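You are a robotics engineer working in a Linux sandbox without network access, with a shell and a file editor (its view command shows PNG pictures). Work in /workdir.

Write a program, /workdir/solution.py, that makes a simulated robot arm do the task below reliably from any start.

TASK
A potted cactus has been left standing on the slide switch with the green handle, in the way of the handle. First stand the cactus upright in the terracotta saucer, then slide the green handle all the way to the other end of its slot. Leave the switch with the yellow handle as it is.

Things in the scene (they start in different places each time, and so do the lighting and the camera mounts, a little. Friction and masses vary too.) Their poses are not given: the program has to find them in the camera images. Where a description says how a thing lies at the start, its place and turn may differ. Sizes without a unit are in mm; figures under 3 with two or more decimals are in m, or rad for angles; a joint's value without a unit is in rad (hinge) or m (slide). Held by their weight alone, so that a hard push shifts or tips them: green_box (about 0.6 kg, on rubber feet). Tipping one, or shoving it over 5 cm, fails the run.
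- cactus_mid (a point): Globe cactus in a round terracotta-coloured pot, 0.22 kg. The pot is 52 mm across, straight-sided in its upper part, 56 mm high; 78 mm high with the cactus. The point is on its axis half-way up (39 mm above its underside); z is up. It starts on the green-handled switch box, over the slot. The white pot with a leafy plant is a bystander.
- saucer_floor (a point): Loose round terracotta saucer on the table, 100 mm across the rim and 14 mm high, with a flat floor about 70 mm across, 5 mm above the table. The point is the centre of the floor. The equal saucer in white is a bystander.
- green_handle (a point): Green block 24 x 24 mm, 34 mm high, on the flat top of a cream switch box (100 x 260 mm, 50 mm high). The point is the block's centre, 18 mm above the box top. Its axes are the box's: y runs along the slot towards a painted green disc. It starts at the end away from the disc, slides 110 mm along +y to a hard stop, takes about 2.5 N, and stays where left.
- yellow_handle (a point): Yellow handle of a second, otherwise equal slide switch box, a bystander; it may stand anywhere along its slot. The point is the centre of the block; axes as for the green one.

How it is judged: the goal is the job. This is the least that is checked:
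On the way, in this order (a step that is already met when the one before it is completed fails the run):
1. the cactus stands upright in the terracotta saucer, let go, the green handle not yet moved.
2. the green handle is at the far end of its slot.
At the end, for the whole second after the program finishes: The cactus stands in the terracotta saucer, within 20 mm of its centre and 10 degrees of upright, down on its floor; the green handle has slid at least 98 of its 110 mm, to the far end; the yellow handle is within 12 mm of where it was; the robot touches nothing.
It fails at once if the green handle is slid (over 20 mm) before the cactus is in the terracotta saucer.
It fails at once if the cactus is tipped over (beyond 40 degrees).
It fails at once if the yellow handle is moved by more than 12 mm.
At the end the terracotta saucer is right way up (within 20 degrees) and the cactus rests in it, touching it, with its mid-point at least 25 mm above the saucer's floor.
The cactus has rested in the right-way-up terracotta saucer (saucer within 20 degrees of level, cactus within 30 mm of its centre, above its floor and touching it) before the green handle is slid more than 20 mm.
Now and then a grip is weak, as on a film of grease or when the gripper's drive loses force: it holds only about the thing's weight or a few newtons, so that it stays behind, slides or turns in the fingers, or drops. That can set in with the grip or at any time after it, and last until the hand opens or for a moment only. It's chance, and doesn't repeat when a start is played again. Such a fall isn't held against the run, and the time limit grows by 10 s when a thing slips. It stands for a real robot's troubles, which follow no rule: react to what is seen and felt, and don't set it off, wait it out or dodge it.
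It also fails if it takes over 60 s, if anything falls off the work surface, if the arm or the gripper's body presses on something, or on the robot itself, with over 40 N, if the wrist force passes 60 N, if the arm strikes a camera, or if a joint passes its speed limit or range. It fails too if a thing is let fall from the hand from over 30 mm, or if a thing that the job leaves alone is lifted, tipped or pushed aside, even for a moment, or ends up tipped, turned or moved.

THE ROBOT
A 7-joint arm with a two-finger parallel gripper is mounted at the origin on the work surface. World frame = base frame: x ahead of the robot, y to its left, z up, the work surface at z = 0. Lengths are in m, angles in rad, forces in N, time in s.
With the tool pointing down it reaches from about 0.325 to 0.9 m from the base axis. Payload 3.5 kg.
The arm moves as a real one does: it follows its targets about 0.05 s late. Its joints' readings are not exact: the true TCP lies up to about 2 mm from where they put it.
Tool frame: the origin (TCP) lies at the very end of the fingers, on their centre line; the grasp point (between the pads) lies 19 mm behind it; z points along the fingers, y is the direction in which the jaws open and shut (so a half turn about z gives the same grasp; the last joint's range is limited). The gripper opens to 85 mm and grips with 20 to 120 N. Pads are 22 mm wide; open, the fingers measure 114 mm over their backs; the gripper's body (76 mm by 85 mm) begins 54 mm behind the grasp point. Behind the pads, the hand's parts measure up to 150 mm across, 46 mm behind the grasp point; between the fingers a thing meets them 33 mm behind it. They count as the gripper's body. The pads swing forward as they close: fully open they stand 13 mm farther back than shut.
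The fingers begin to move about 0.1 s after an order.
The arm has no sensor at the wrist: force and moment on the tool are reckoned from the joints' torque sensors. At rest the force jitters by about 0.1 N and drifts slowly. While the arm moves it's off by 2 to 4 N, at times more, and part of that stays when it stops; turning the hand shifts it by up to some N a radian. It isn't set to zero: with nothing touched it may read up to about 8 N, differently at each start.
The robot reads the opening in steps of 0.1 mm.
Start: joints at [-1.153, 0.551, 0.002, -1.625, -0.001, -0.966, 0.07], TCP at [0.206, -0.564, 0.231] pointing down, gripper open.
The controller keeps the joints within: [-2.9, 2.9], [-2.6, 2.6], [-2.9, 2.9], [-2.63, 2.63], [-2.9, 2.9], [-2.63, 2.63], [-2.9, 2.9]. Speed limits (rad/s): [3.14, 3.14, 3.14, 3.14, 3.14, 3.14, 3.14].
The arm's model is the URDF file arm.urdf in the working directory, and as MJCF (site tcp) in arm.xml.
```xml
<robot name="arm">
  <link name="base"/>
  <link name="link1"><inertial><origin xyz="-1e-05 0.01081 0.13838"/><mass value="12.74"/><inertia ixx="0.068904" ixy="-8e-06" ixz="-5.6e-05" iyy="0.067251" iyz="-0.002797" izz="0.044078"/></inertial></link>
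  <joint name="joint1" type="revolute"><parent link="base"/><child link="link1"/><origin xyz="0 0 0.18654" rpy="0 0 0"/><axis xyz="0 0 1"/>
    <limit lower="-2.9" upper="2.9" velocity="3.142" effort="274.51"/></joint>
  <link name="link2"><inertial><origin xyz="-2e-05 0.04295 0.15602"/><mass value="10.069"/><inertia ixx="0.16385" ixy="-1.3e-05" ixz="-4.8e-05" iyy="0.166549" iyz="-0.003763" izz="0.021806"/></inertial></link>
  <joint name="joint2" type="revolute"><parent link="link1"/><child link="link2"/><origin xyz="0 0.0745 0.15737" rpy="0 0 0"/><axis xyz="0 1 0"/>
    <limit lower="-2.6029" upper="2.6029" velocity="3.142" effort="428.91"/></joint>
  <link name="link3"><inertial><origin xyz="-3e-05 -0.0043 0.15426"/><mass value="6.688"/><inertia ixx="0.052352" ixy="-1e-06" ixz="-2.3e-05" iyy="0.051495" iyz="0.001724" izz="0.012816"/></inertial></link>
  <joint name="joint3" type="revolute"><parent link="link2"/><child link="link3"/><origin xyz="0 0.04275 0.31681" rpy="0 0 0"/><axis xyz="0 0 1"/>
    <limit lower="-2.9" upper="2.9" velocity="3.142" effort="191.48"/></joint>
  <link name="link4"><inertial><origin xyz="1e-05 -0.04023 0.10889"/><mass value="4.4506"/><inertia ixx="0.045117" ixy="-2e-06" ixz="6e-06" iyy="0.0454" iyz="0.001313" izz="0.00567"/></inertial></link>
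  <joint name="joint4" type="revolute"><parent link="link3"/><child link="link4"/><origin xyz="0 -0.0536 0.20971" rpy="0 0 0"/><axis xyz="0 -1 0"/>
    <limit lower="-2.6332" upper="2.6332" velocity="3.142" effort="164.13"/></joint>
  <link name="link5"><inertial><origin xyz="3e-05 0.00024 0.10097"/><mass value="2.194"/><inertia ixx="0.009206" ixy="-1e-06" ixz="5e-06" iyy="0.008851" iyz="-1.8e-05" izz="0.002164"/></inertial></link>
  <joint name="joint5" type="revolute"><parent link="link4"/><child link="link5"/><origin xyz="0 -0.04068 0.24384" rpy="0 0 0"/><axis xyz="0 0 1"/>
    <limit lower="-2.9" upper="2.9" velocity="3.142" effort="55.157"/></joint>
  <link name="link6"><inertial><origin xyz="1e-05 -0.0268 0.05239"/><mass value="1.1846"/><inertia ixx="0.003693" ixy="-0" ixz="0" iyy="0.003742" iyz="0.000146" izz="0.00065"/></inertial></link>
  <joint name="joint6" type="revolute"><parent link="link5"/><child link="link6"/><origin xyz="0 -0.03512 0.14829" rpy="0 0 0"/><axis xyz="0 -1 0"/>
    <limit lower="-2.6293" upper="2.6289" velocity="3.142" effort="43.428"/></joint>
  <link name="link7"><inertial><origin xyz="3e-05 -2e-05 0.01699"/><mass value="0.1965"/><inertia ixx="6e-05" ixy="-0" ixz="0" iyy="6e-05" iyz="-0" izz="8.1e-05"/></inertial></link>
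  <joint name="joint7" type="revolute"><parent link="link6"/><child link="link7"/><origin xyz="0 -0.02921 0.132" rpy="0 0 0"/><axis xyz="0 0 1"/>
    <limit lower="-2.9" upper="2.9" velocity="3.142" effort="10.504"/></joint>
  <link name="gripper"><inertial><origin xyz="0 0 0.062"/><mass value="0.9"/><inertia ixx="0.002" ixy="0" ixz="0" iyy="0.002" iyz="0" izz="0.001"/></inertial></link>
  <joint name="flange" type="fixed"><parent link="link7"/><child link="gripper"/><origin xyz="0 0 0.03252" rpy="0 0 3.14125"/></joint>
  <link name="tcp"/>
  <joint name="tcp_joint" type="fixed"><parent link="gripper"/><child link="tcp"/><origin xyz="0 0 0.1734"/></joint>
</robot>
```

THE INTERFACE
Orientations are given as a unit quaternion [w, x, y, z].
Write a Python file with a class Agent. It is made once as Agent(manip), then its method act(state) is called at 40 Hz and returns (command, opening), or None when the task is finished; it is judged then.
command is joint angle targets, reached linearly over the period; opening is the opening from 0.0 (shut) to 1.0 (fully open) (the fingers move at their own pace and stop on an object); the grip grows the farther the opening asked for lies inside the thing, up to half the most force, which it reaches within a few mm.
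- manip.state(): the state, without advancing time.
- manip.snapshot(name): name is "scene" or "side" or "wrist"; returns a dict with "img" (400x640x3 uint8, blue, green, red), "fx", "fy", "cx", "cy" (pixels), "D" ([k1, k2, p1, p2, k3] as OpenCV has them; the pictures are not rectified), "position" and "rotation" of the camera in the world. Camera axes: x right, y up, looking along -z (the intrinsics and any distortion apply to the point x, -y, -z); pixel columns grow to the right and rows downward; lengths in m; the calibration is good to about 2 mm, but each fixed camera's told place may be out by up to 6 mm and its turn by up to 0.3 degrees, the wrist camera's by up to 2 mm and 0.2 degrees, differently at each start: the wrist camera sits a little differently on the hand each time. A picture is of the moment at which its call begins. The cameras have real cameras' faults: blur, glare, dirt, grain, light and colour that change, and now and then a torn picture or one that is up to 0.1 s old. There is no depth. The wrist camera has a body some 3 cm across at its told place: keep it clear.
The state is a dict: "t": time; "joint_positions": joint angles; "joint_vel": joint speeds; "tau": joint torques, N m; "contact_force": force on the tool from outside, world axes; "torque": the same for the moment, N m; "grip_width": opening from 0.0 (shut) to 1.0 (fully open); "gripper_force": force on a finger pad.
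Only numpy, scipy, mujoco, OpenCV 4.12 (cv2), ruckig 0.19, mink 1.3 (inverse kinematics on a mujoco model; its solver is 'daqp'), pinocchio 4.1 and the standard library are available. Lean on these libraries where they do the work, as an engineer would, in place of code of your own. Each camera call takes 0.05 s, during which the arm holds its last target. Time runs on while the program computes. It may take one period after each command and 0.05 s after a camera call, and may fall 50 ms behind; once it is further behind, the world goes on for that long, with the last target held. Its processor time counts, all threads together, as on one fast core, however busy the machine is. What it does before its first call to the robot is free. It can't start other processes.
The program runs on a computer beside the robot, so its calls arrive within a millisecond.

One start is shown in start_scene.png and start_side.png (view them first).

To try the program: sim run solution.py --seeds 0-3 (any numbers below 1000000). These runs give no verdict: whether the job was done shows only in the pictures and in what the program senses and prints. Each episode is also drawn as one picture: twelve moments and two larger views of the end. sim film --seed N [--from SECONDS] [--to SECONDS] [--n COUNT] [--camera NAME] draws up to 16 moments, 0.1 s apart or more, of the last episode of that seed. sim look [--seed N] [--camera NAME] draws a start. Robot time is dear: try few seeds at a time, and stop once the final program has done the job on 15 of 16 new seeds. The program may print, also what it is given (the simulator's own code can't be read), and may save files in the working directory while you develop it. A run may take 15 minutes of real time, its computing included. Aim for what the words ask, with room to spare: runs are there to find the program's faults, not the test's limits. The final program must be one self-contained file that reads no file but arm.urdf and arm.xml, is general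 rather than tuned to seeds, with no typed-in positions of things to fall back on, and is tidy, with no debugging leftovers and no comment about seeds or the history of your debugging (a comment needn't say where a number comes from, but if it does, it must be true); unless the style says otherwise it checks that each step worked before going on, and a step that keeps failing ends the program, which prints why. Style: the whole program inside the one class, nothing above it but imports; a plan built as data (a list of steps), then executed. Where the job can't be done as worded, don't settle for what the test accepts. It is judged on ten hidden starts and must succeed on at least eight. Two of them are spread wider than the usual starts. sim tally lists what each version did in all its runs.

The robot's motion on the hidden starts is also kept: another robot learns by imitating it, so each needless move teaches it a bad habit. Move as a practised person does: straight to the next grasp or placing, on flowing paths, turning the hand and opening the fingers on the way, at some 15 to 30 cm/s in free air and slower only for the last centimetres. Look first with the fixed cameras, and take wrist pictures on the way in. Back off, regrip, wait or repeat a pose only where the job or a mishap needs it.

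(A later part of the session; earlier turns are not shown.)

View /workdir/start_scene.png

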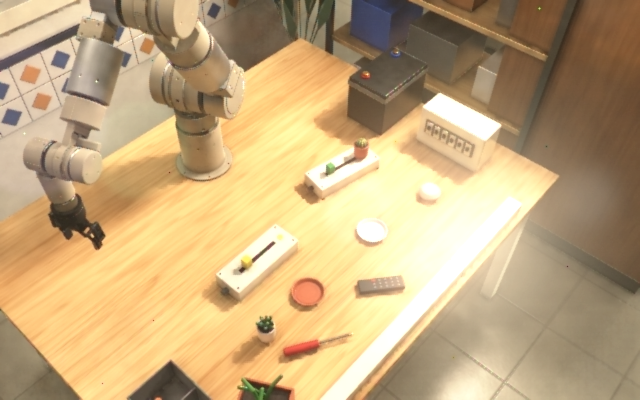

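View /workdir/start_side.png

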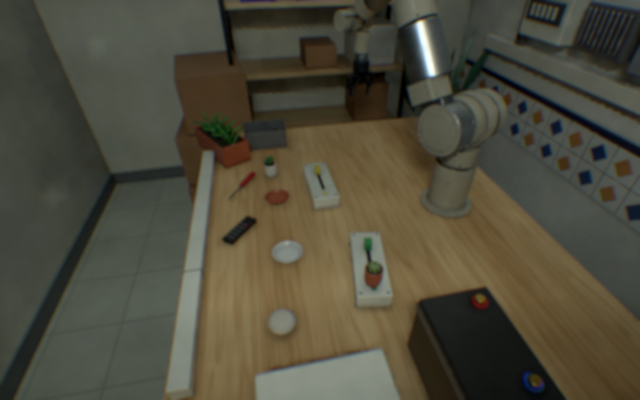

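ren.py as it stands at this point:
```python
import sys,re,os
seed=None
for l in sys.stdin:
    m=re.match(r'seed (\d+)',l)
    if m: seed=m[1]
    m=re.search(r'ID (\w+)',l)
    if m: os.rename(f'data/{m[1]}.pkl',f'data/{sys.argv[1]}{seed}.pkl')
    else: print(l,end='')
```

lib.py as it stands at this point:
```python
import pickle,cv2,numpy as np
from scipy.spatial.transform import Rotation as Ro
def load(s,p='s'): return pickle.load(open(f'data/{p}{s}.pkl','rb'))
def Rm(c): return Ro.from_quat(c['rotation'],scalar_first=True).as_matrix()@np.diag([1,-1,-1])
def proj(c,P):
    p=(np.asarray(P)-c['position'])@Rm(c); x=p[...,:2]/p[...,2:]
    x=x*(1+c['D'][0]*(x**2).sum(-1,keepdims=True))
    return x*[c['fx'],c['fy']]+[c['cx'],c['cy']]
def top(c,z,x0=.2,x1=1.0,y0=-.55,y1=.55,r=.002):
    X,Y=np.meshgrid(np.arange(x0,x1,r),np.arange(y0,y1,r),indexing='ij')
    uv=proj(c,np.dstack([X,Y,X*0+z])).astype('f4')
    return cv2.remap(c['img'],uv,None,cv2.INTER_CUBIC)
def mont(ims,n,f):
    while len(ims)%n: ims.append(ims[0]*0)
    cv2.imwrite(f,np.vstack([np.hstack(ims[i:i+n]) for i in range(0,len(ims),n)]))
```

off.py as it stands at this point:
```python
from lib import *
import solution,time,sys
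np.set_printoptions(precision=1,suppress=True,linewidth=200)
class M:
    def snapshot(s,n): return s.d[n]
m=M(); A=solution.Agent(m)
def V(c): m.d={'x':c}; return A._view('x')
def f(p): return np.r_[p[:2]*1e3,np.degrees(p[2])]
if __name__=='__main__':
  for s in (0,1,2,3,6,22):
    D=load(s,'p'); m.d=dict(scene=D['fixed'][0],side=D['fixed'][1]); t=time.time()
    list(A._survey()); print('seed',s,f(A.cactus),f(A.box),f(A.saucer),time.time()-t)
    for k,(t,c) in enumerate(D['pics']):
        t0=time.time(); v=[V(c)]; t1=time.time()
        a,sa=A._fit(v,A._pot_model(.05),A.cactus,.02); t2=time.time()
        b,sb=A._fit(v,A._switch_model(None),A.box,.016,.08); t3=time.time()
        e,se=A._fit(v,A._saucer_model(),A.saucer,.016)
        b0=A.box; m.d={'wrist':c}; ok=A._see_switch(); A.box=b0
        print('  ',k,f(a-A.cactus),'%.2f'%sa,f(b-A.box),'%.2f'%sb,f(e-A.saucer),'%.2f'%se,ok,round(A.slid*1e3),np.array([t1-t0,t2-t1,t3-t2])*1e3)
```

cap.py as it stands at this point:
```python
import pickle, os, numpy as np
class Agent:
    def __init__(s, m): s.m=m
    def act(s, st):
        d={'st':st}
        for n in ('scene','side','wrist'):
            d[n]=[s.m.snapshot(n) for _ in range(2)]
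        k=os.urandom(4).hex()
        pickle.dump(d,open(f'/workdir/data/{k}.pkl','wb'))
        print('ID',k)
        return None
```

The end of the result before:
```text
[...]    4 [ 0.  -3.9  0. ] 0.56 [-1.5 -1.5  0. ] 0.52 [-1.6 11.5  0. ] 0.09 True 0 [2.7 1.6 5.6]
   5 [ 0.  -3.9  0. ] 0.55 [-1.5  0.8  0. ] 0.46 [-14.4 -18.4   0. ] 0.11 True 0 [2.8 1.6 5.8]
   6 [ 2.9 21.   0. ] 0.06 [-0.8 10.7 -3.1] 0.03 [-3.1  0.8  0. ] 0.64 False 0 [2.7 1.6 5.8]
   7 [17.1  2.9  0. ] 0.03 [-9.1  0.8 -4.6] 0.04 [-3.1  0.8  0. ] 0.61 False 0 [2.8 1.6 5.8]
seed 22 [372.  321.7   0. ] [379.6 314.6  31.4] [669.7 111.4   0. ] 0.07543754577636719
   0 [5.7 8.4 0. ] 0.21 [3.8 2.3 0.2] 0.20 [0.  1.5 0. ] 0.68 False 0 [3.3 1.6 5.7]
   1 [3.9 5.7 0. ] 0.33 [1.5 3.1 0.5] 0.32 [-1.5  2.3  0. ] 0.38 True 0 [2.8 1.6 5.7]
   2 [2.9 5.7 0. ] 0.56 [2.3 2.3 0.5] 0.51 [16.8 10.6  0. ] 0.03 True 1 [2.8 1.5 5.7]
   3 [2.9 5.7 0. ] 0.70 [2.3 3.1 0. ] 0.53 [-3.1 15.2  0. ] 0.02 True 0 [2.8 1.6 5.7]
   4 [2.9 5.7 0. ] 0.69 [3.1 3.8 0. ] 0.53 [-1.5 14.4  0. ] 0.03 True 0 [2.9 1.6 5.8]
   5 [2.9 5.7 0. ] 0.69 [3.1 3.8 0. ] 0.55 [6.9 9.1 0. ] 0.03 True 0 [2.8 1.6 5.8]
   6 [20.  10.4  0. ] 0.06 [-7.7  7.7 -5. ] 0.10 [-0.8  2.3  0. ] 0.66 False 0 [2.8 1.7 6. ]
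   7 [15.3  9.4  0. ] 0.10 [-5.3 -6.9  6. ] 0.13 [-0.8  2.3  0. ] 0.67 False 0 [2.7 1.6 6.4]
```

```bash
cd /workdir; cat > tail.py <<'E'

import os as _os, pickle as _pk
_Base = Agent
class Agent(_Base):
    def __init__(s, m):
        s.log=[]; s.pics=[]; s.fits=[]
        class W:
            def snapshot(_, n):
                c=m.snapshot(n); s.pics.append((s.state['t'],n,c)); return c
            def state(_): return m.state()
        super().__init__(W())
    def _fit(s, views, model, pose, reach, *a, **k):
        p,sc=super()._fit(views,model,pose,reach,*a,**k)
        s.fits.append((s.state['t'],len(s.pics)-1,model,p,sc))
        print('  fit t=%.2f n=%d/%d [%.0f %.0f %.0f] d=[%.1f %.1f %.1f] sc=%.2f'%(s.state['t'],len(views),sum(q[3] for q in model),*(p[:2]*1e3),np.degrees(p[2]),*((p-pose)[:2]*1e3),np.degrees(p[2]-pose[2]),sc))
        return p,sc
    def _see_switch(s,*a):
        r=super()._see_switch(*a); print('  switch',r,round(s.slid*1e3,1)); return r
    def act(s, st):
        r=super().act(st)
        s.log.append(dict(st,tcp=s._tcp(),cmd=np.array(s.target),op=s.opening,yaw=s.yaw))
        if r is None:
            k=_os.urandom(4).hex(); _pk.dump(dict(log=s.log,pics=s.pics,fits=s.fits),open(f'/workdir/data/{k}.pkl','wb')); print('ID',k)
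        return r
E
cat > go.sh <<'E'
cat solution.py tail.py > dev.py; sim run dev.py --seeds $1 | python ren.py r
E
cat > plot.py <<'E'
from lib import *
import sys
def plot(s,t0=0,t1=99):
    L=[l for l in load(s,'r')['log'] if t0<=l['t']<=t1]; t=np.array([l['t'] for l in L]); P=np.array([l['tcp'] for l in L]);F=np.array([l['contact_force'] for l in L])
    v=np.r_[0,np.linalg.norm(np.diff(P,axis=0),axis=1)/np.diff(t)]
    rows=[('speed',[v],0,.4),('z',[P[:,2]],0,.25),('F',list((F-F[0]).T),-20,20),('w,op,gf',[[l['grip_width']*85 for l in L],[l['op']*1e3 for l in L],[l['gripper_force'] for l in L]],0,90)]
    ims=[]
    X=(t-t[0])/(t[-1]-t[0])*1500
    for n,ys,a,b in rows:
        im=np.full((160,1500,3),255,'u1')
        for k in range(int(t[0])+1,int(t[-1])+1):
            x=int(np.interp(k,t,X));cv2.line(im,(x,0),(x,160),(220,220,220));cv2.putText(im,str(k),(x,155),0,.4,(0,0,0))
        for k in range(5): cv2.line(im,(0,k*40),(1500,k*40),(220,220,220) if k%4 else (0,0,0))
        for y,c in zip(ys,[(0,0,255),(0,160,0),(255,0,0)]):
            cv2.polylines(im,[np.c_[X,160-(np.array(y)-a)/(b-a)*160].astype('i4')],False,c,1,cv2.LINE_AA)
        cv2.putText(im,f'{s} {n} {a}..{b}',(3,14),0,.5,(0,0,0));ims.append(im)
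    return np.vstack(ims)
if __name__=='__main__': cv2.imwrite('a.png',np.vstack([plot(int(s)) for s in sys.argv[1:]]))
E
bash go.sh 0-3; python plot.py 0 1
```

View /workdir/a.png

```text
seed 0: ran (13.27 s)
  peaks (forces smoothed over 0.04 s; joint_speed as a share of its limit): {'wrist_N': 8.87, 'joint_speed': 0.38}
  printed:
      fit t=0.00 n=2/80 [475 -124 0] d=[-0.5 8.1 0.0] sc=0.28
      fit t=0.00 n=2/132 [459 -167 -24] d=[-2.3 -2.9 0.0] sc=0.47
      fit t=0.00 n=2/60 [652 -68 0] d=[0.1 -3.5 0.0] sc=0.52
      fit t=2.42 n=1/80 [484 -127 0] d=[8.6 -2.9 0.0] sc=0.61
      fit t=5.17 n=1/60 [657 -71 0] d=[5.4 -3.8 0.0] sc=0.38
      fit t=6.55 n=1/80 [657 -69 0] d=[-1.0 2.0 0.0] sc=0.33
      fit t=8.57 n=1/108 [466 -172 -24] d=[6.9 -5.4 0.0] sc=0.37
      switch True 2.0
      fit t=11.28 n=1/108 [459 -185 -23] d=[-6.9 -12.9 0.9] sc=0.29
      switch True 110.0
    Done after 12.0 s
seed 1: ran (19.62 s)
  peaks (forces smoothed over 0.04 s; joint_speed as a share of its limit): {'wrist_N': 8.08, 'joint_speed': 0.25}
  printed:
      fit t=0.00 n=2/80 [576 223 0] d=[-4.0 -1.1 0.0] sc=0.37
      fit t=0.00 n=2/132 [573 203 3] d=[-5.1 5.7 7.4] sc=0.54
      fit t=0.00 n=2/60 [686 -25 0] d=[1.7 -5.2 0.0] sc=0.58
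      fit t=3.67 n=1/80 [578 227 0] d=[1.9 3.9 0.0] sc=0.64
      fit t=6.72 n=1/60 [687 -18 0] d=[1.5 7.7 0.0] sc=0.43
      fit t=8.07 n=1/80 [688 -17 0] d=[1.0 0.0 0.0] sc=0.35
      fit t=9.82 n=1/108 [575 207 3] d=[1.5 3.9 -0.2] sc=0.40
      switch True 1.0
      fit t=12.50 n=1/108 [577 191 4] d=[2.3 -15.3 1.1] sc=0.25
      switch False 111.5
      fit t=12.50 n=1/108 [576 192 2] d=[-0.8 0.8 -2.0] sc=0.25
      switch False 111.5
    12.5 s, slide handle: the handle is not to be seen
      fit t=13.25 n=1/108 [576 183 2] d=[0.0 -9.1 0.0] sc=0.25
      switch False 111.5
      fit t=13.90 n=1/108 [575 188 1] d=[-0.8 5.4 -1.1] sc=0.24
      switch False 111.5
      fit t=15.28 n=1/108 [577 200 3] d=[0.8 16.8 0.5] sc=0.24
      switch False 111.5
      fit t=15.28 n=1/108 [577 197 3] d=[0.8 14.4 0.5] sc=0.25
      switch False 111.5
    15.3 s, slide handle: the handle is not to be seen
      fit t=16.02 n=1/108 [576 189 1] d=[0.0 6.1 -1.5] sc=0.24
      switch False 111.5
      fit t=16.25 n=1/108 [576 189 1] d=[0.0 6.2 -1.5] sc=0.25
      switch False 111.5
      fit t=17.62 n=1/108 [577 199 1] d=[0.8 16.0 -1.1] sc=0.25
      switch True 110.0
    Done after 18.3 s
seed 2: ran (25.4 s)
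  peaks (forces smoothed over 0.04 s; joint_speed as a share of its limit): {'wrist_N': 8.07, 'joint_speed': 0.29}
  printed:
      fit t=0.00 n=2/80 [515 -38 0] d=[-4.6 10.4 0.0] sc=0.26
      fit t=0.00 n=2/132 [513 -109 -5] d=[-2.9 -1.7 -1.3] sc=0.48
      fit t=0.00 n=2/60 [719 53 0] d=[-1.1 0.5 0.0] sc=0.59
      fit t=2.75 n=1/80 [520 -44 0] d=[4.7 -6.7 0.0] sc=0.48
      fit t=5.60 n=1/60 [718 49 0] d=[-0.7 -3.1 0.0] sc=0.42
      fit t=7.03 n=1/80 [718 50 0] d=[-1.0 1.0 0.0] sc=0.34
      fit t=9.18 n=1/108 [513 -113 -5] d=[0.0 -4.6 0.0] sc=0.26
      switch True 1.0
      fit t=11.82 n=1/108 [510 -129 -6] d=[-3.1 -16.0 -0.5] sc=0.27
      switch False 111.5
      fit t=11.82 n=1/108 [510 -130 -6] d=[0.0 -0.8 0.0] sc=0.27
      switch False 111.5
    11.8 s, slide handle: the handle is not to be seen
      fit t=12.57 n=1/108 [508 -143 -5] d=[-1.5 -12.9 0.5] sc=0.25
      switch False 111.5
      fit t=13.28 n=1/108 [510 -131 -6] d=[1.5 12.1 -0.5] sc=0.23
      switch False 111.5
    14.8 s, grasp handle: the jaws shut to 18 mm, not 24 mm
      fit t=15.80 n=1/108 [510 -131 -6] d=[1.5 11.4 -0.5] sc=0.23
      switch False 111.5
      fit t=16.02 n=1/108 [510 -131 -6] d=[1.5 11.4 -0.5] sc=0.22
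      switch False 111.5
    17.6 s, grasp handle: the jaws shut to 18 mm, not 24 mm
      fit t=18.55 n=1/108 [510 -131 -6] d=[1.5 12.2 -0.5] sc=0.23
      switch False 111.5
      fit t=18.77 n=1/108 [510 -132 -6] d=[1.5 11.3 -0.5] sc=0.23
      switch False 111.5
    20.4 s, grasp handle: the jaws shut to 18 mm, not 24 mm
      fit t=21.30 n=1/108 [510 -131 -6] d=[1.5 11.4 -0.5] sc=0.22
      switch False 111.5
      fit t=21.52 n=1/108 [510 -129 -6] d=[1.5 13.8 -0.5] sc=0.22
      switch False 111.5
    23.1 s, grasp handle: the jaws shut to 18 mm, not 24 mm
      fit t=24.05 n=1/108 [510 -131 -6] d=[1.5 11.4 -0.5] sc=0.23
      switch False 111.5
    Giving up on 'grasp handle': the jaws shut to 18 mm, not 24 mm
seed 3: stopped at 18.45 s: the program stopped with an error, or used up its computing time (18.45 s)
  peaks (forces smoothed over 0.04 s; joint_speed as a share of its limit): {'wrist_N': 9.69, 'joint_speed': 0.22}
  printed:
    numpy/lib/_function_base_impl.py:1305: RuntimeWarning: invalid value encountered in divide
      out[tuple(slice1)] = (f[tuple(slice4)] - f[tuple(slice2)]) / (2. * ax_dx)
    numpy/lib/_function_base_impl.py:1327: RuntimeWarning: invalid value encountered in divide
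      out[tuple(slice1)] = (f[tuple(slice2)] - f[tuple(slice3)]) / dx_0
    numpy/lib/_function_base_impl.py:1334: RuntimeWarning: invalid value encountered in divide
      out[tuple(slice1)] = (f[tuple(slice2)] - f[tuple(slice3)]) / dx_n
    numpy/lib/_function_base_impl.py:1327: RuntimeWarning: invalid value encountered in scalar divide
      out[tuple(slice1)] = (f[tuple(slice2)] - f[tuple(slice3)]) / dx_0
    numpy/lib/_function_base_impl.py:1334: RuntimeWarning: invalid value encountered in scalar divide
      out[tuple(slice1)] = (f[tuple(slice2)] - f[tuple(slice3)]) / dx_n
    Traceback (most recent call last):
      File "/workdir/dev.py", line 552, in act
        r=super().act(st)
      File "/workdir/dev.py", line 90, in act
        return next(self.commands, None)
      File "/workdir/dev.py", line 101, in _execute
        problem = yield from step["do"]()
                  ^^^^^^^^^^^^^^^^^^^^^^^
      File "/workdir/dev.py", line 192, in _slide_handle
        yield from self._move([start, start + np.r_[along, 0.0]], self.yaw, self.opening,
      File "/workdir/dev.py", line 356, in _move
        result = otg.update(now, out)
    ruckig.RuckigError: 
    [ruckig] maximum velocity limit -nan of DoF 0 should be larger than or equal to zero.
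      fit t=0.00 n=2/80 [496 251 0] d=[-4.0 -1.1 0.0] sc=0.32
      fit t=0.00 n=2/132 [513 223 20] d=[0.6 3.4 0.0] sc=0.53
      fit t=0.00 n=2/60 [666 -9 0] d=[2.3 -5.2 0.0] sc=0.62
      fit t=3.65 n=1/80 [496 254 0] d=[0.0 2.9 0.0] sc=0.64
      fit t=6.88 n=1/60 [665 -2 0] d=[-1.5 6.9 0.0] sc=0.44
      fit t=8.35 n=1/80 [665 -2 0] d=[0.0 0.0 0.0] sc=0.35
      fit t=10.18 n=1/108 [513 227 20] d=[0.8 4.6 0.0] sc=0.37
      switch True 1.0
      fit t=12.85 n=1/108 [517 215 20] d=[3.8 -12.1 -0.5] sc=0.35
      switch False 111.5
      fit t=12.85 n=1/108 [518 213 20] d=[0.8 -2.3 0.5] sc=0.36
      switch False 111.5
    12.8 s, slide handle: the handle is not to be seen
      fit t=13.60 n=1/108 [522 203 20] d=[3.9 -9.3 0.0] sc=0.37
      switch False 111.5
      fit t=14.28 n=1/108 [519 211 20] d=[-3.1 7.7 0.0] sc=0.37
      switch False 111.5
    15.8 s, grasp handle: the jaws shut to 18 mm, not 24 mm
      fit t=16.77 n=1/108 [519 211 20] d=[0.0 0.0 0.0] sc=0.36
      switch False 111.5
      fit t=17.38 n=1/108 [520 210 20] d=[0.8 -1.6 0.0] sc=0.36
      switch False 111.5
seed 0 drawn, picture: /workdir/pics/film_36_0.png
seed 1 drawn, picture: /workdir/pics/film_36_1.png
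seed 2 drawn, picture: /workdir/pics/film_36_2.png
seed 3 drawn, picture: /workdir/pics/film_36_3.png
4 run
```

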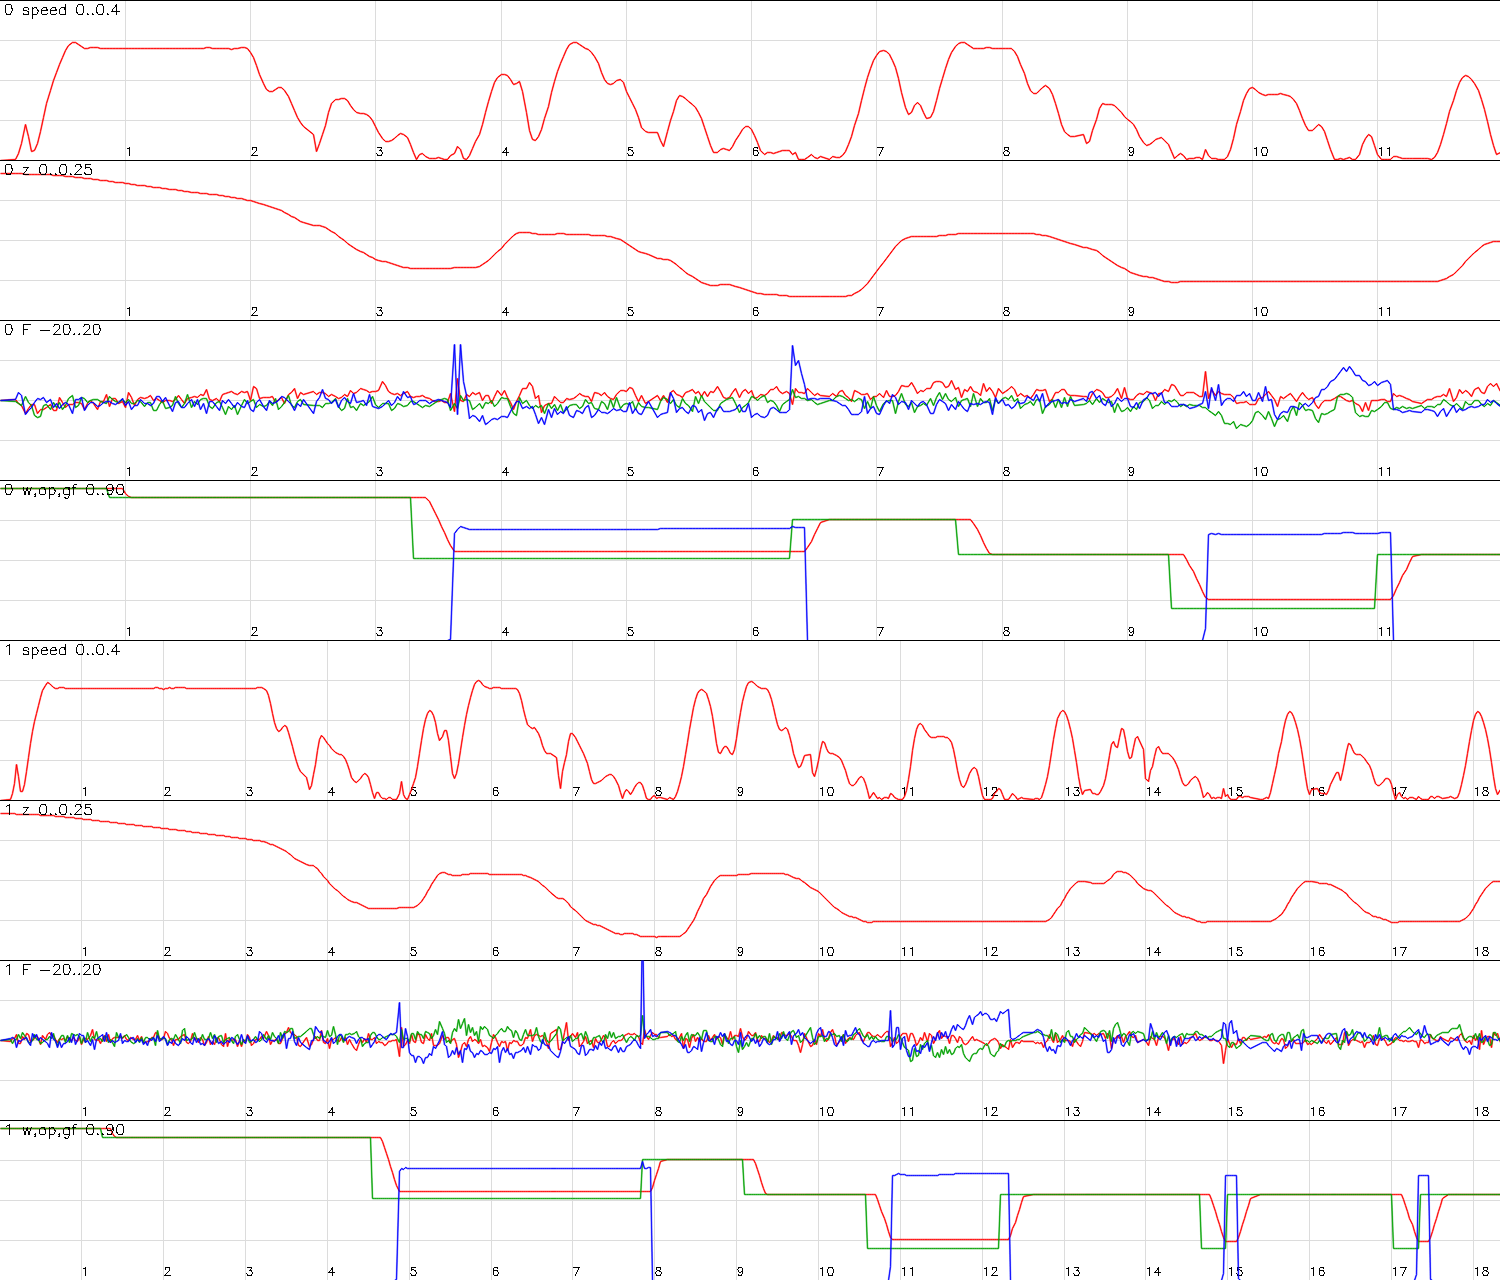

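```bash
cd /workdir; cat > ov.py <<'E'
from off import *
def ov(s,skip=0,mx=99):
    D=load(s,'r'); out={}
    for t,k,model,p,sc in D['fits']:
        _,n,c=D['pics'][k]
        if n!='wrist': continue
        v=V(c); im=out.setdefault(k,c['img'].copy())
        for part in model:
            pts,_=A._outline(v,part[0],part[3],p)
            for u in A._project(v,pts,p[None])[0]:
                if abs(u).max()<2000: cv2.circle(im,(int(u[0]+.5),int(u[1]+.5)),1,(255,255,0),-1)
        cv2.putText(im,f'{s} t={t:.1f} {sc:.2f}',(5,20),0,.6,(0,0,255),2)
    return [out[k][:340,120:520] for k in sorted(out)][skip:skip+mx]
if __name__=='__main__':
    ims=[]
    for s in sys.argv[2:]: ims+=ov(int(s),0,int(sys.argv[1]))
    mont(ims,5,'a.png')
E
python ov.py 5 0 1 2
```

View /workdir/a.png

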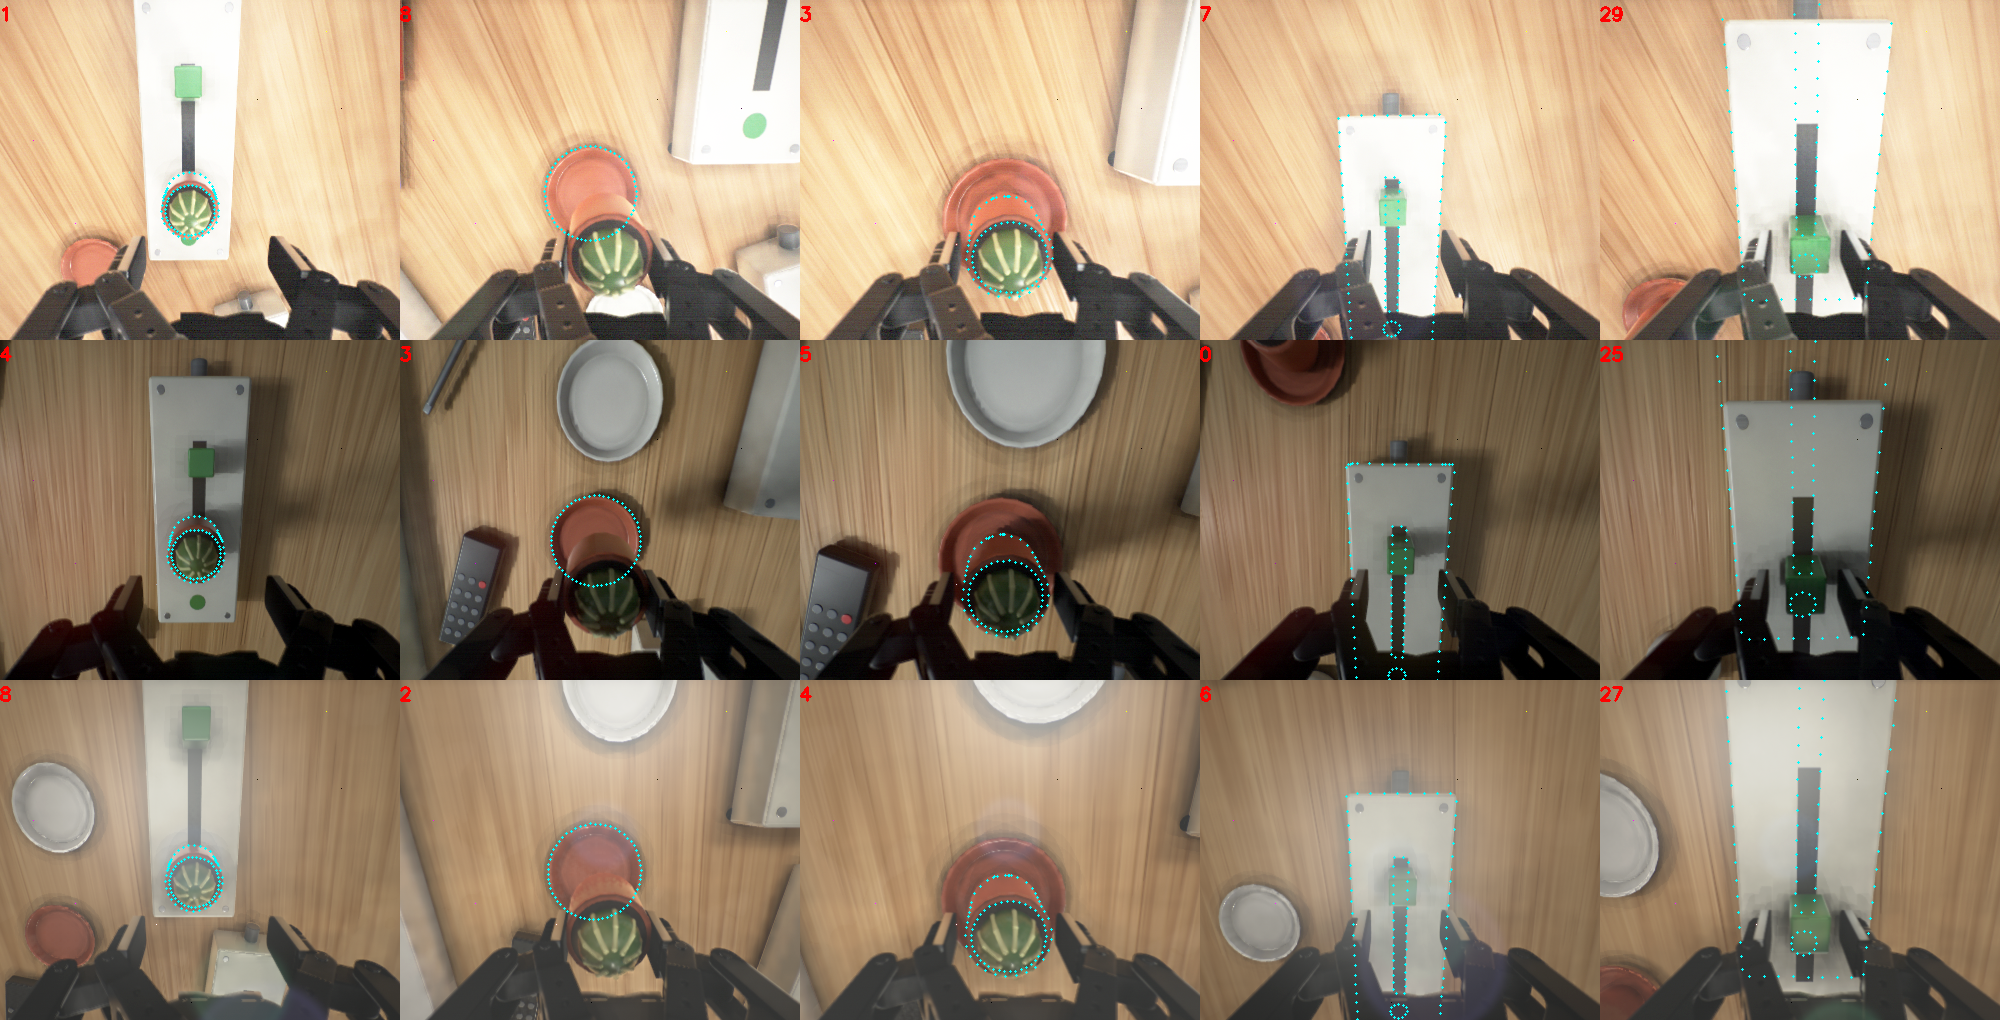

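```bash
cd /workdir; sim film --seed 1 --from 10.6 --to 12.6 --n 12 --camera side; python -c "
from lib import *
np.set_printoptions(precision=1,suppress=True,linewidth=200)
for l in load(1,'r')['log']:
  if 10.6<l['t']<12.5: print(round(l['t'],3),l['cmd']*1e3,l['tcp']*1e3,l['contact_force'],l['torque'],round(l['gripper_force']),round(l['grip_width']*85,1))
"
```

```text
picture: /workdir/pics/part_0_1.png
10.625 [577.6 152.7  60. ] [577.  152.4  58.9] [ 1.6 -3.1 -2.3] [ 0.1 -0.1  0.2] 0 48.0
10.65 [577.6 152.7  60. ] [577.1 152.4  59.2] [ 0.7 -2.2 -1.1] [ 0.  -0.   0.1] 0 48.0
10.675 [577.6 152.7  60. ] [577.5 152.5  59.5] [ 0.5 -3.1 -0.8] [ 0.  -0.   0.1] 0 48.0
10.7 [577.6 152.7  60. ] [577.6 152.6  59.7] [ 0.5 -2.5 -1.2] [ 0.1 -0.1  0.1] 0 48.0
10.725 [577.6 152.7  60. ] [577.6 152.7  59.7] [ 1.1 -3.2 -1.1] [ 0.  -0.1  0.1] 0 45.5
10.75 [577.6 152.7  60. ] [577.4 152.7  59.7] [ 0.5 -3.4 -1.2] [ 0.  -0.   0.1] 0 42.2
10.775 [577.6 152.7  60. ] [577.4 152.7  59.7] [ 0.2 -3.5 -0.9] [-0.  -0.   0.1] 0 38.4
10.8 [577.6 152.7  60. ] [577.5 152.8  59.8] [ 1.2 -3.6 -0.8] [-0.  -0.1  0.2] 0 34.8
10.825 [577.6 152.7  60. ] [577.6 152.8  59.9] [ 1.7 -2.4 -0.8] [ 0.  -0.1  0.2] 0 31.1
10.85 [577.6 152.7  60. ] [577.6 152.7  59.9] [ 1.6 -2.3 -0.8] [ 0.  -0.1  0.2] 0 27.4
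10.875 [577.6 152.7  60. ] [577.3 152.7  60. ] [-2.1 -2.5  6.8] [0.2 0.2 0.2] 8 23.6
10.9 [577.6 152.7  60. ] [577.5 152.7  60.3] [-1.  -3.6 -2.5] [-0.1  0.3  0.2] 59 22.9
10.925 [577.6 152.9  60. ] [577.6 152.8  60.2] [ 0.1 -3.1 -1.9] [ 0.1 -0.3  0.1] 59 22.9
10.95 [577.6 153.3  60. ] [577.7 152.8  60.2] [-1.3 -3.1  2.5] [-0.   0.2  0.1] 60 22.9
10.975 [577.6 154.   60. ] [577.7 152.8  60.2] [-0.7 -1.8  2.5] [0.2 0.1 0.1] 60 22.9
11.0 [577.5 155.3  60. ] [577.6 152.8  60.2] [ 0.5 -2.7 -3.2] [ 0.1 -0.1  0.1] 59 22.9
11.025 [577.4 157.1  60. ] [577.6 152.8  60.2] [ 1.1 -4.  -0.3] [-0.3 -0.1  0.2] 59 22.9
11.05 [577.3 159.5  60. ] [577.6 153.   60.2] [ 1.1 -5.2  0.3] [-0.5 -0.1  0.2] 59 22.9
11.075 [577.1 162.4  60. ] [577.5 153.6  60.3] [ 1.1 -5.4 -3.5] [-0.5 -0.1  0.2] 59 22.9
11.1 [576.9 165.8  60. ] [577.3 154.9  60.2] [-0.9 -5.8 -4.9] [-0.3 -0.1  0. ] 59 22.9
11.125 [576.7 169.5  60. ] [577.1 157.   60.3] [ 1.3 -8.5 -4.8] [-0.5 -0.2  0.2] 59 22.9
11.15 [576.5 173.4  60. ] [577.  160.1  60.3] [ 1.2 -8.3 -2.5] [-0.6 -0.1  0.2] 59 22.9
11.175 [576.2 177.4  60. ] [576.8 164.   60.3] [-0.1 -5.3 -1.9] [-0.5 -0.1  0. ] 59 22.9
11.2 [576.  181.4  60. ] [576.7 168.4  60.3] [-1.8 -7.4 -3.5] [-0.4 -0.1 -0.1] 59 22.9
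11.225 [575.8 185.4  60. ] [576.5 173.1  60.3] [-1.1 -7.2 -3.3] [-0.4 -0.1 -0. ] 59 22.9
11.25 [575.5 189.4  60. ] [576.3 177.9  60.3] [ 0.2 -4.3 -4. ] [-0.2 -0.1  0.1] 59 22.9
11.275 [575.3 193.4  60. ] [576.1 182.6  60.3] [-0.6 -5.6 -2.1] [-0.3 -0.1  0. ] 59 22.9
11.3 [575.1 197.4  60. ] [575.8 187.   60.3] [ 1.5 -4.  -2.6] [-0.3 -0.1  0.2] 59 22.9
11.325 [574.8 201.4  60. ] [575.5 191.1  60.3] [-0.7 -3.5 -1.4] [-0.3 -0.1 -0. ] 59 22.9
11.35 [574.6 205.4  60. ] [575.3 195.1  60.2] [ 1.2 -5.6 -3.5] [-0.2 -0.2  0.2] 59 22.9
11.375 [574.4 209.4  60. ] [575.  199.   60.2] [ 0.8 -4.6 -1.4] [-0.4 -0.1  0.1] 59 22.9
11.4 [574.2 213.4  60. ] [574.7 202.9  60.2] [-1.4 -7.   0.2] [-0.6 -0.1 -0. ] 59 22.9
11.425 [573.9 217.4  60. ] [574.5 206.8  60.2] [-0.3 -7.6 -0.8] [-0.5 -0.1  0.1] 59 22.9
11.45 [573.7 221.4  60. ] [574.3 210.7  60.2] [ 1.2 -6.3  1.3] [-0.6 -0.1  0.1] 59 22.9
11.475 [573.5 225.3  60. ] [574.  214.7  60.2] [ 2.  -7.7 -0.6] [-0.5 -0.2  0.3] 59 22.9
11.5 [573.2 229.2  60. ] [573.8 218.6  60.2] [-0.  -5.7  1.1] [-0.6 -0.1  0. ] 59 22.9
11.525 [573.  232.8  60. ] [573.6 222.6  60.2] [ 0.8 -6.8  0.2] [-0.5 -0.1  0.1] 59 22.9
11.55 [572.9 236.   60. ] [573.4 226.5  60.2] [ 0.4 -4.9  1.5] [-0.6 -0.1  0.1] 59 22.9
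11.575 [572.7 238.7  60. ] [573.2 230.4  60.2] [ 0.3 -6.7 -0.4] [-0.4 -0.1  0.1] 59 22.9
11.6 [572.6 241.   60. ] [573.  234.2  60.2] [-1.2 -5.6  0.3] [-0.4 -0.1 -0.1] 59 22.9
11.625 [572.5 242.8  60. ] [572.8 237.8  60.2] [ 0.6 -6.9  1.8] [-0.5 -0.1  0.1] 59 22.9
11.65 [572.4 244.5  60. ] [572.7 240.9  60.2] [ 0.7 -6.7  2.9] [-0.6 -0.1  0.1] 60 22.9
11.675 [572.3 246.   60. ] [572.5 243.5  60.2] [-0.1 -5.4  1.6] [-0.4 -0.1 -0. ] 60 22.9
11.7 [572.2 247.5  60. ] [572.4 245.4  60.2] [-1.  -5.   3.1] [-0.5 -0.1 -0. ] 60 22.9
11.725 [572.1 249.2  60. ] [572.3 246.6  60.2] [ 0.6 -5.1  2.7] [-0.4 -0.1  0.1] 60 22.9
11.75 [572. 251.  60.] [572.3 247.5  60.2] [ 0.  -4.3  2.1] [-0.4 -0.1  0. ] 60 22.9
11.775 [571.9 252.9  60. ] [572.2 248.3  60.2] [-1.4 -6.6  1.8] [-0.4 -0.1 -0. ] 60 22.9
11.8 [571.8 254.7  60. ] [572.2 249.2  60.2] [-1.7 -7.7  2.8] [-0.6 -0.1  0. ] 60 22.9
11.825 [571.7 256.4  60. ] [572.1 250.5  60.2] [-1.3 -8.1  4.4] [-0.7 -0.   0.1] 60 22.9
11.85 [571.6 257.7  60. ] [572.  252.2  60.2] [-0.4 -8.6  5.3] [-0.8 -0.   0.2] 60 22.9
11.875 [571.5 258.6  60. ] [571.8 254.2  60.2] [ 0.4 -7.   3.1] [-0.5 -0.1  0.2] 60 22.9
11.9 [571.5 259.2  60. ] [571.7 256.2  60.2] [-0.5 -6.6  4.9] [-0.6  0.   0.2] 60 22.9
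11.925 [571.5 259.5  60. ] [571.6 258.1  60.2] [-0.2 -6.7  5.4] [-0.6  0.   0.2] 60 22.9
11.95 [571.5 259.6  60. ] [571.5 259.5  60.2] [-0.4 -5.7  5.6] [-0.5  0.1  0.1] 60 22.9
11.975 [571.5 259.7  60. ] [571.4 260.4  60.2] [-0.7 -5.4  6.5] [-0.6  0.1  0.1] 60 22.9
12.0 [571.5 259.9  60. ] [571.4 260.6  60.2] [-0.9 -5.7  5.4] [-0.5  0.1  0.1] 60 22.9
12.025 [571.5 260.3  60. ] [571.4 260.6  60.2] [-1.3 -4.7  6. ] [-0.2  0.2  0.1] 60 22.9
12.05 [571.4 261.   60. ] [571.4 260.6  60.2] [-1.9 -4.2  5.9] [-0.   0.3  0.1] 60 22.9
12.075 [571.4 261.7  60. ] [571.4 260.6  60.2] [-1.2 -4.9  5.5] [-0.2  0.2  0.2] 60 22.9
12.1 [571.3 262.3  60. ] [571.4 260.6  60.2] [-0.6 -6.7  4.3] [-0.5  0.   0.2] 60 22.9
12.125 [571.3 262.8  60. ] [571.4 260.8  60.2] [-0.2 -7.2  4.5] [-0.6 -0.   0.2] 60 22.9
12.15 [571.3 263.   60. ] [571.4 261.2  60.2] [-0.1 -7.5  4.7] [-0.6  0.   0.2] 60 22.9
12.175 [571.3 263.   60. ] [571.4 261.7  60.2] [-0.2 -6.4  4. ] [-0.5  0.   0.2] 60 22.9
12.2 [571.3 263.   60. ] [571.3 262.4  60.2] [-0.9 -5.9  5.2] [-0.6  0.1  0.1] 60 22.9
12.225 [571.3 263.   60. ] [571.3 263.1  60.2] [-2.5 -4.1  6.4] [-0.6  0.1 -0.1] 60 22.9
12.25 [571.3 263.   60. ] [571.2 263.5  60.2] [-1.6 -4.9  6. ] [-0.6  0.1  0. ] 60 22.9
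12.275 [571.3 263.   60. ] [571.2 263.5  60.2] [-1.9 -4.8  6.1] [-0.5  0.1  0. ] 60 22.9
12.3 [571.3 263.   60. ] [571.2 263.5  60.2] [-2.4 -3.7  6.8] [-0.3  0.3  0. ] 60 22.9
12.325 [571.3 263.   60. ] [571.3 263.5  60.2] [-2.7 -3.4  6.9] [-0.1  0.3  0. ] 60 22.9
12.35 [571.3 263.   60. ] [571.2 263.6  60. ] [-0.2 -3.7 -0.2] [-0.1 -0.  -0. ] 0 25.3
12.375 [571.3 263.   60. ] [571.  263.7  59.7] [-2.2 -3.3 -0.5] [-0.   0.1 -0.1] 0 28.7
12.4 [571.3 263.   60. ] [570.9 263.8  59.5] [-0.9 -3.3 -0.4] [-0.1  0.  -0. ] 0 32.3
12.425 [571.3 263.   60. ] [570.9 263.8  59.5] [-1.  -3.   0.3] [-0.1  0.  -0. ] 0 36.1
12.45 [571.3 263.   60. ] [570.9 263.8  59.5] [-1.3 -3.1  0.4] [-0.1  0.  -0. ] 0 39.8
12.475 [571.3 263.   60. ] [571.1 263.7  59.6] [-0.5 -2.6  1. ] [-0.1  0.   0. ] 0 43.5
```

View /workdir/pics/part_0_1.png

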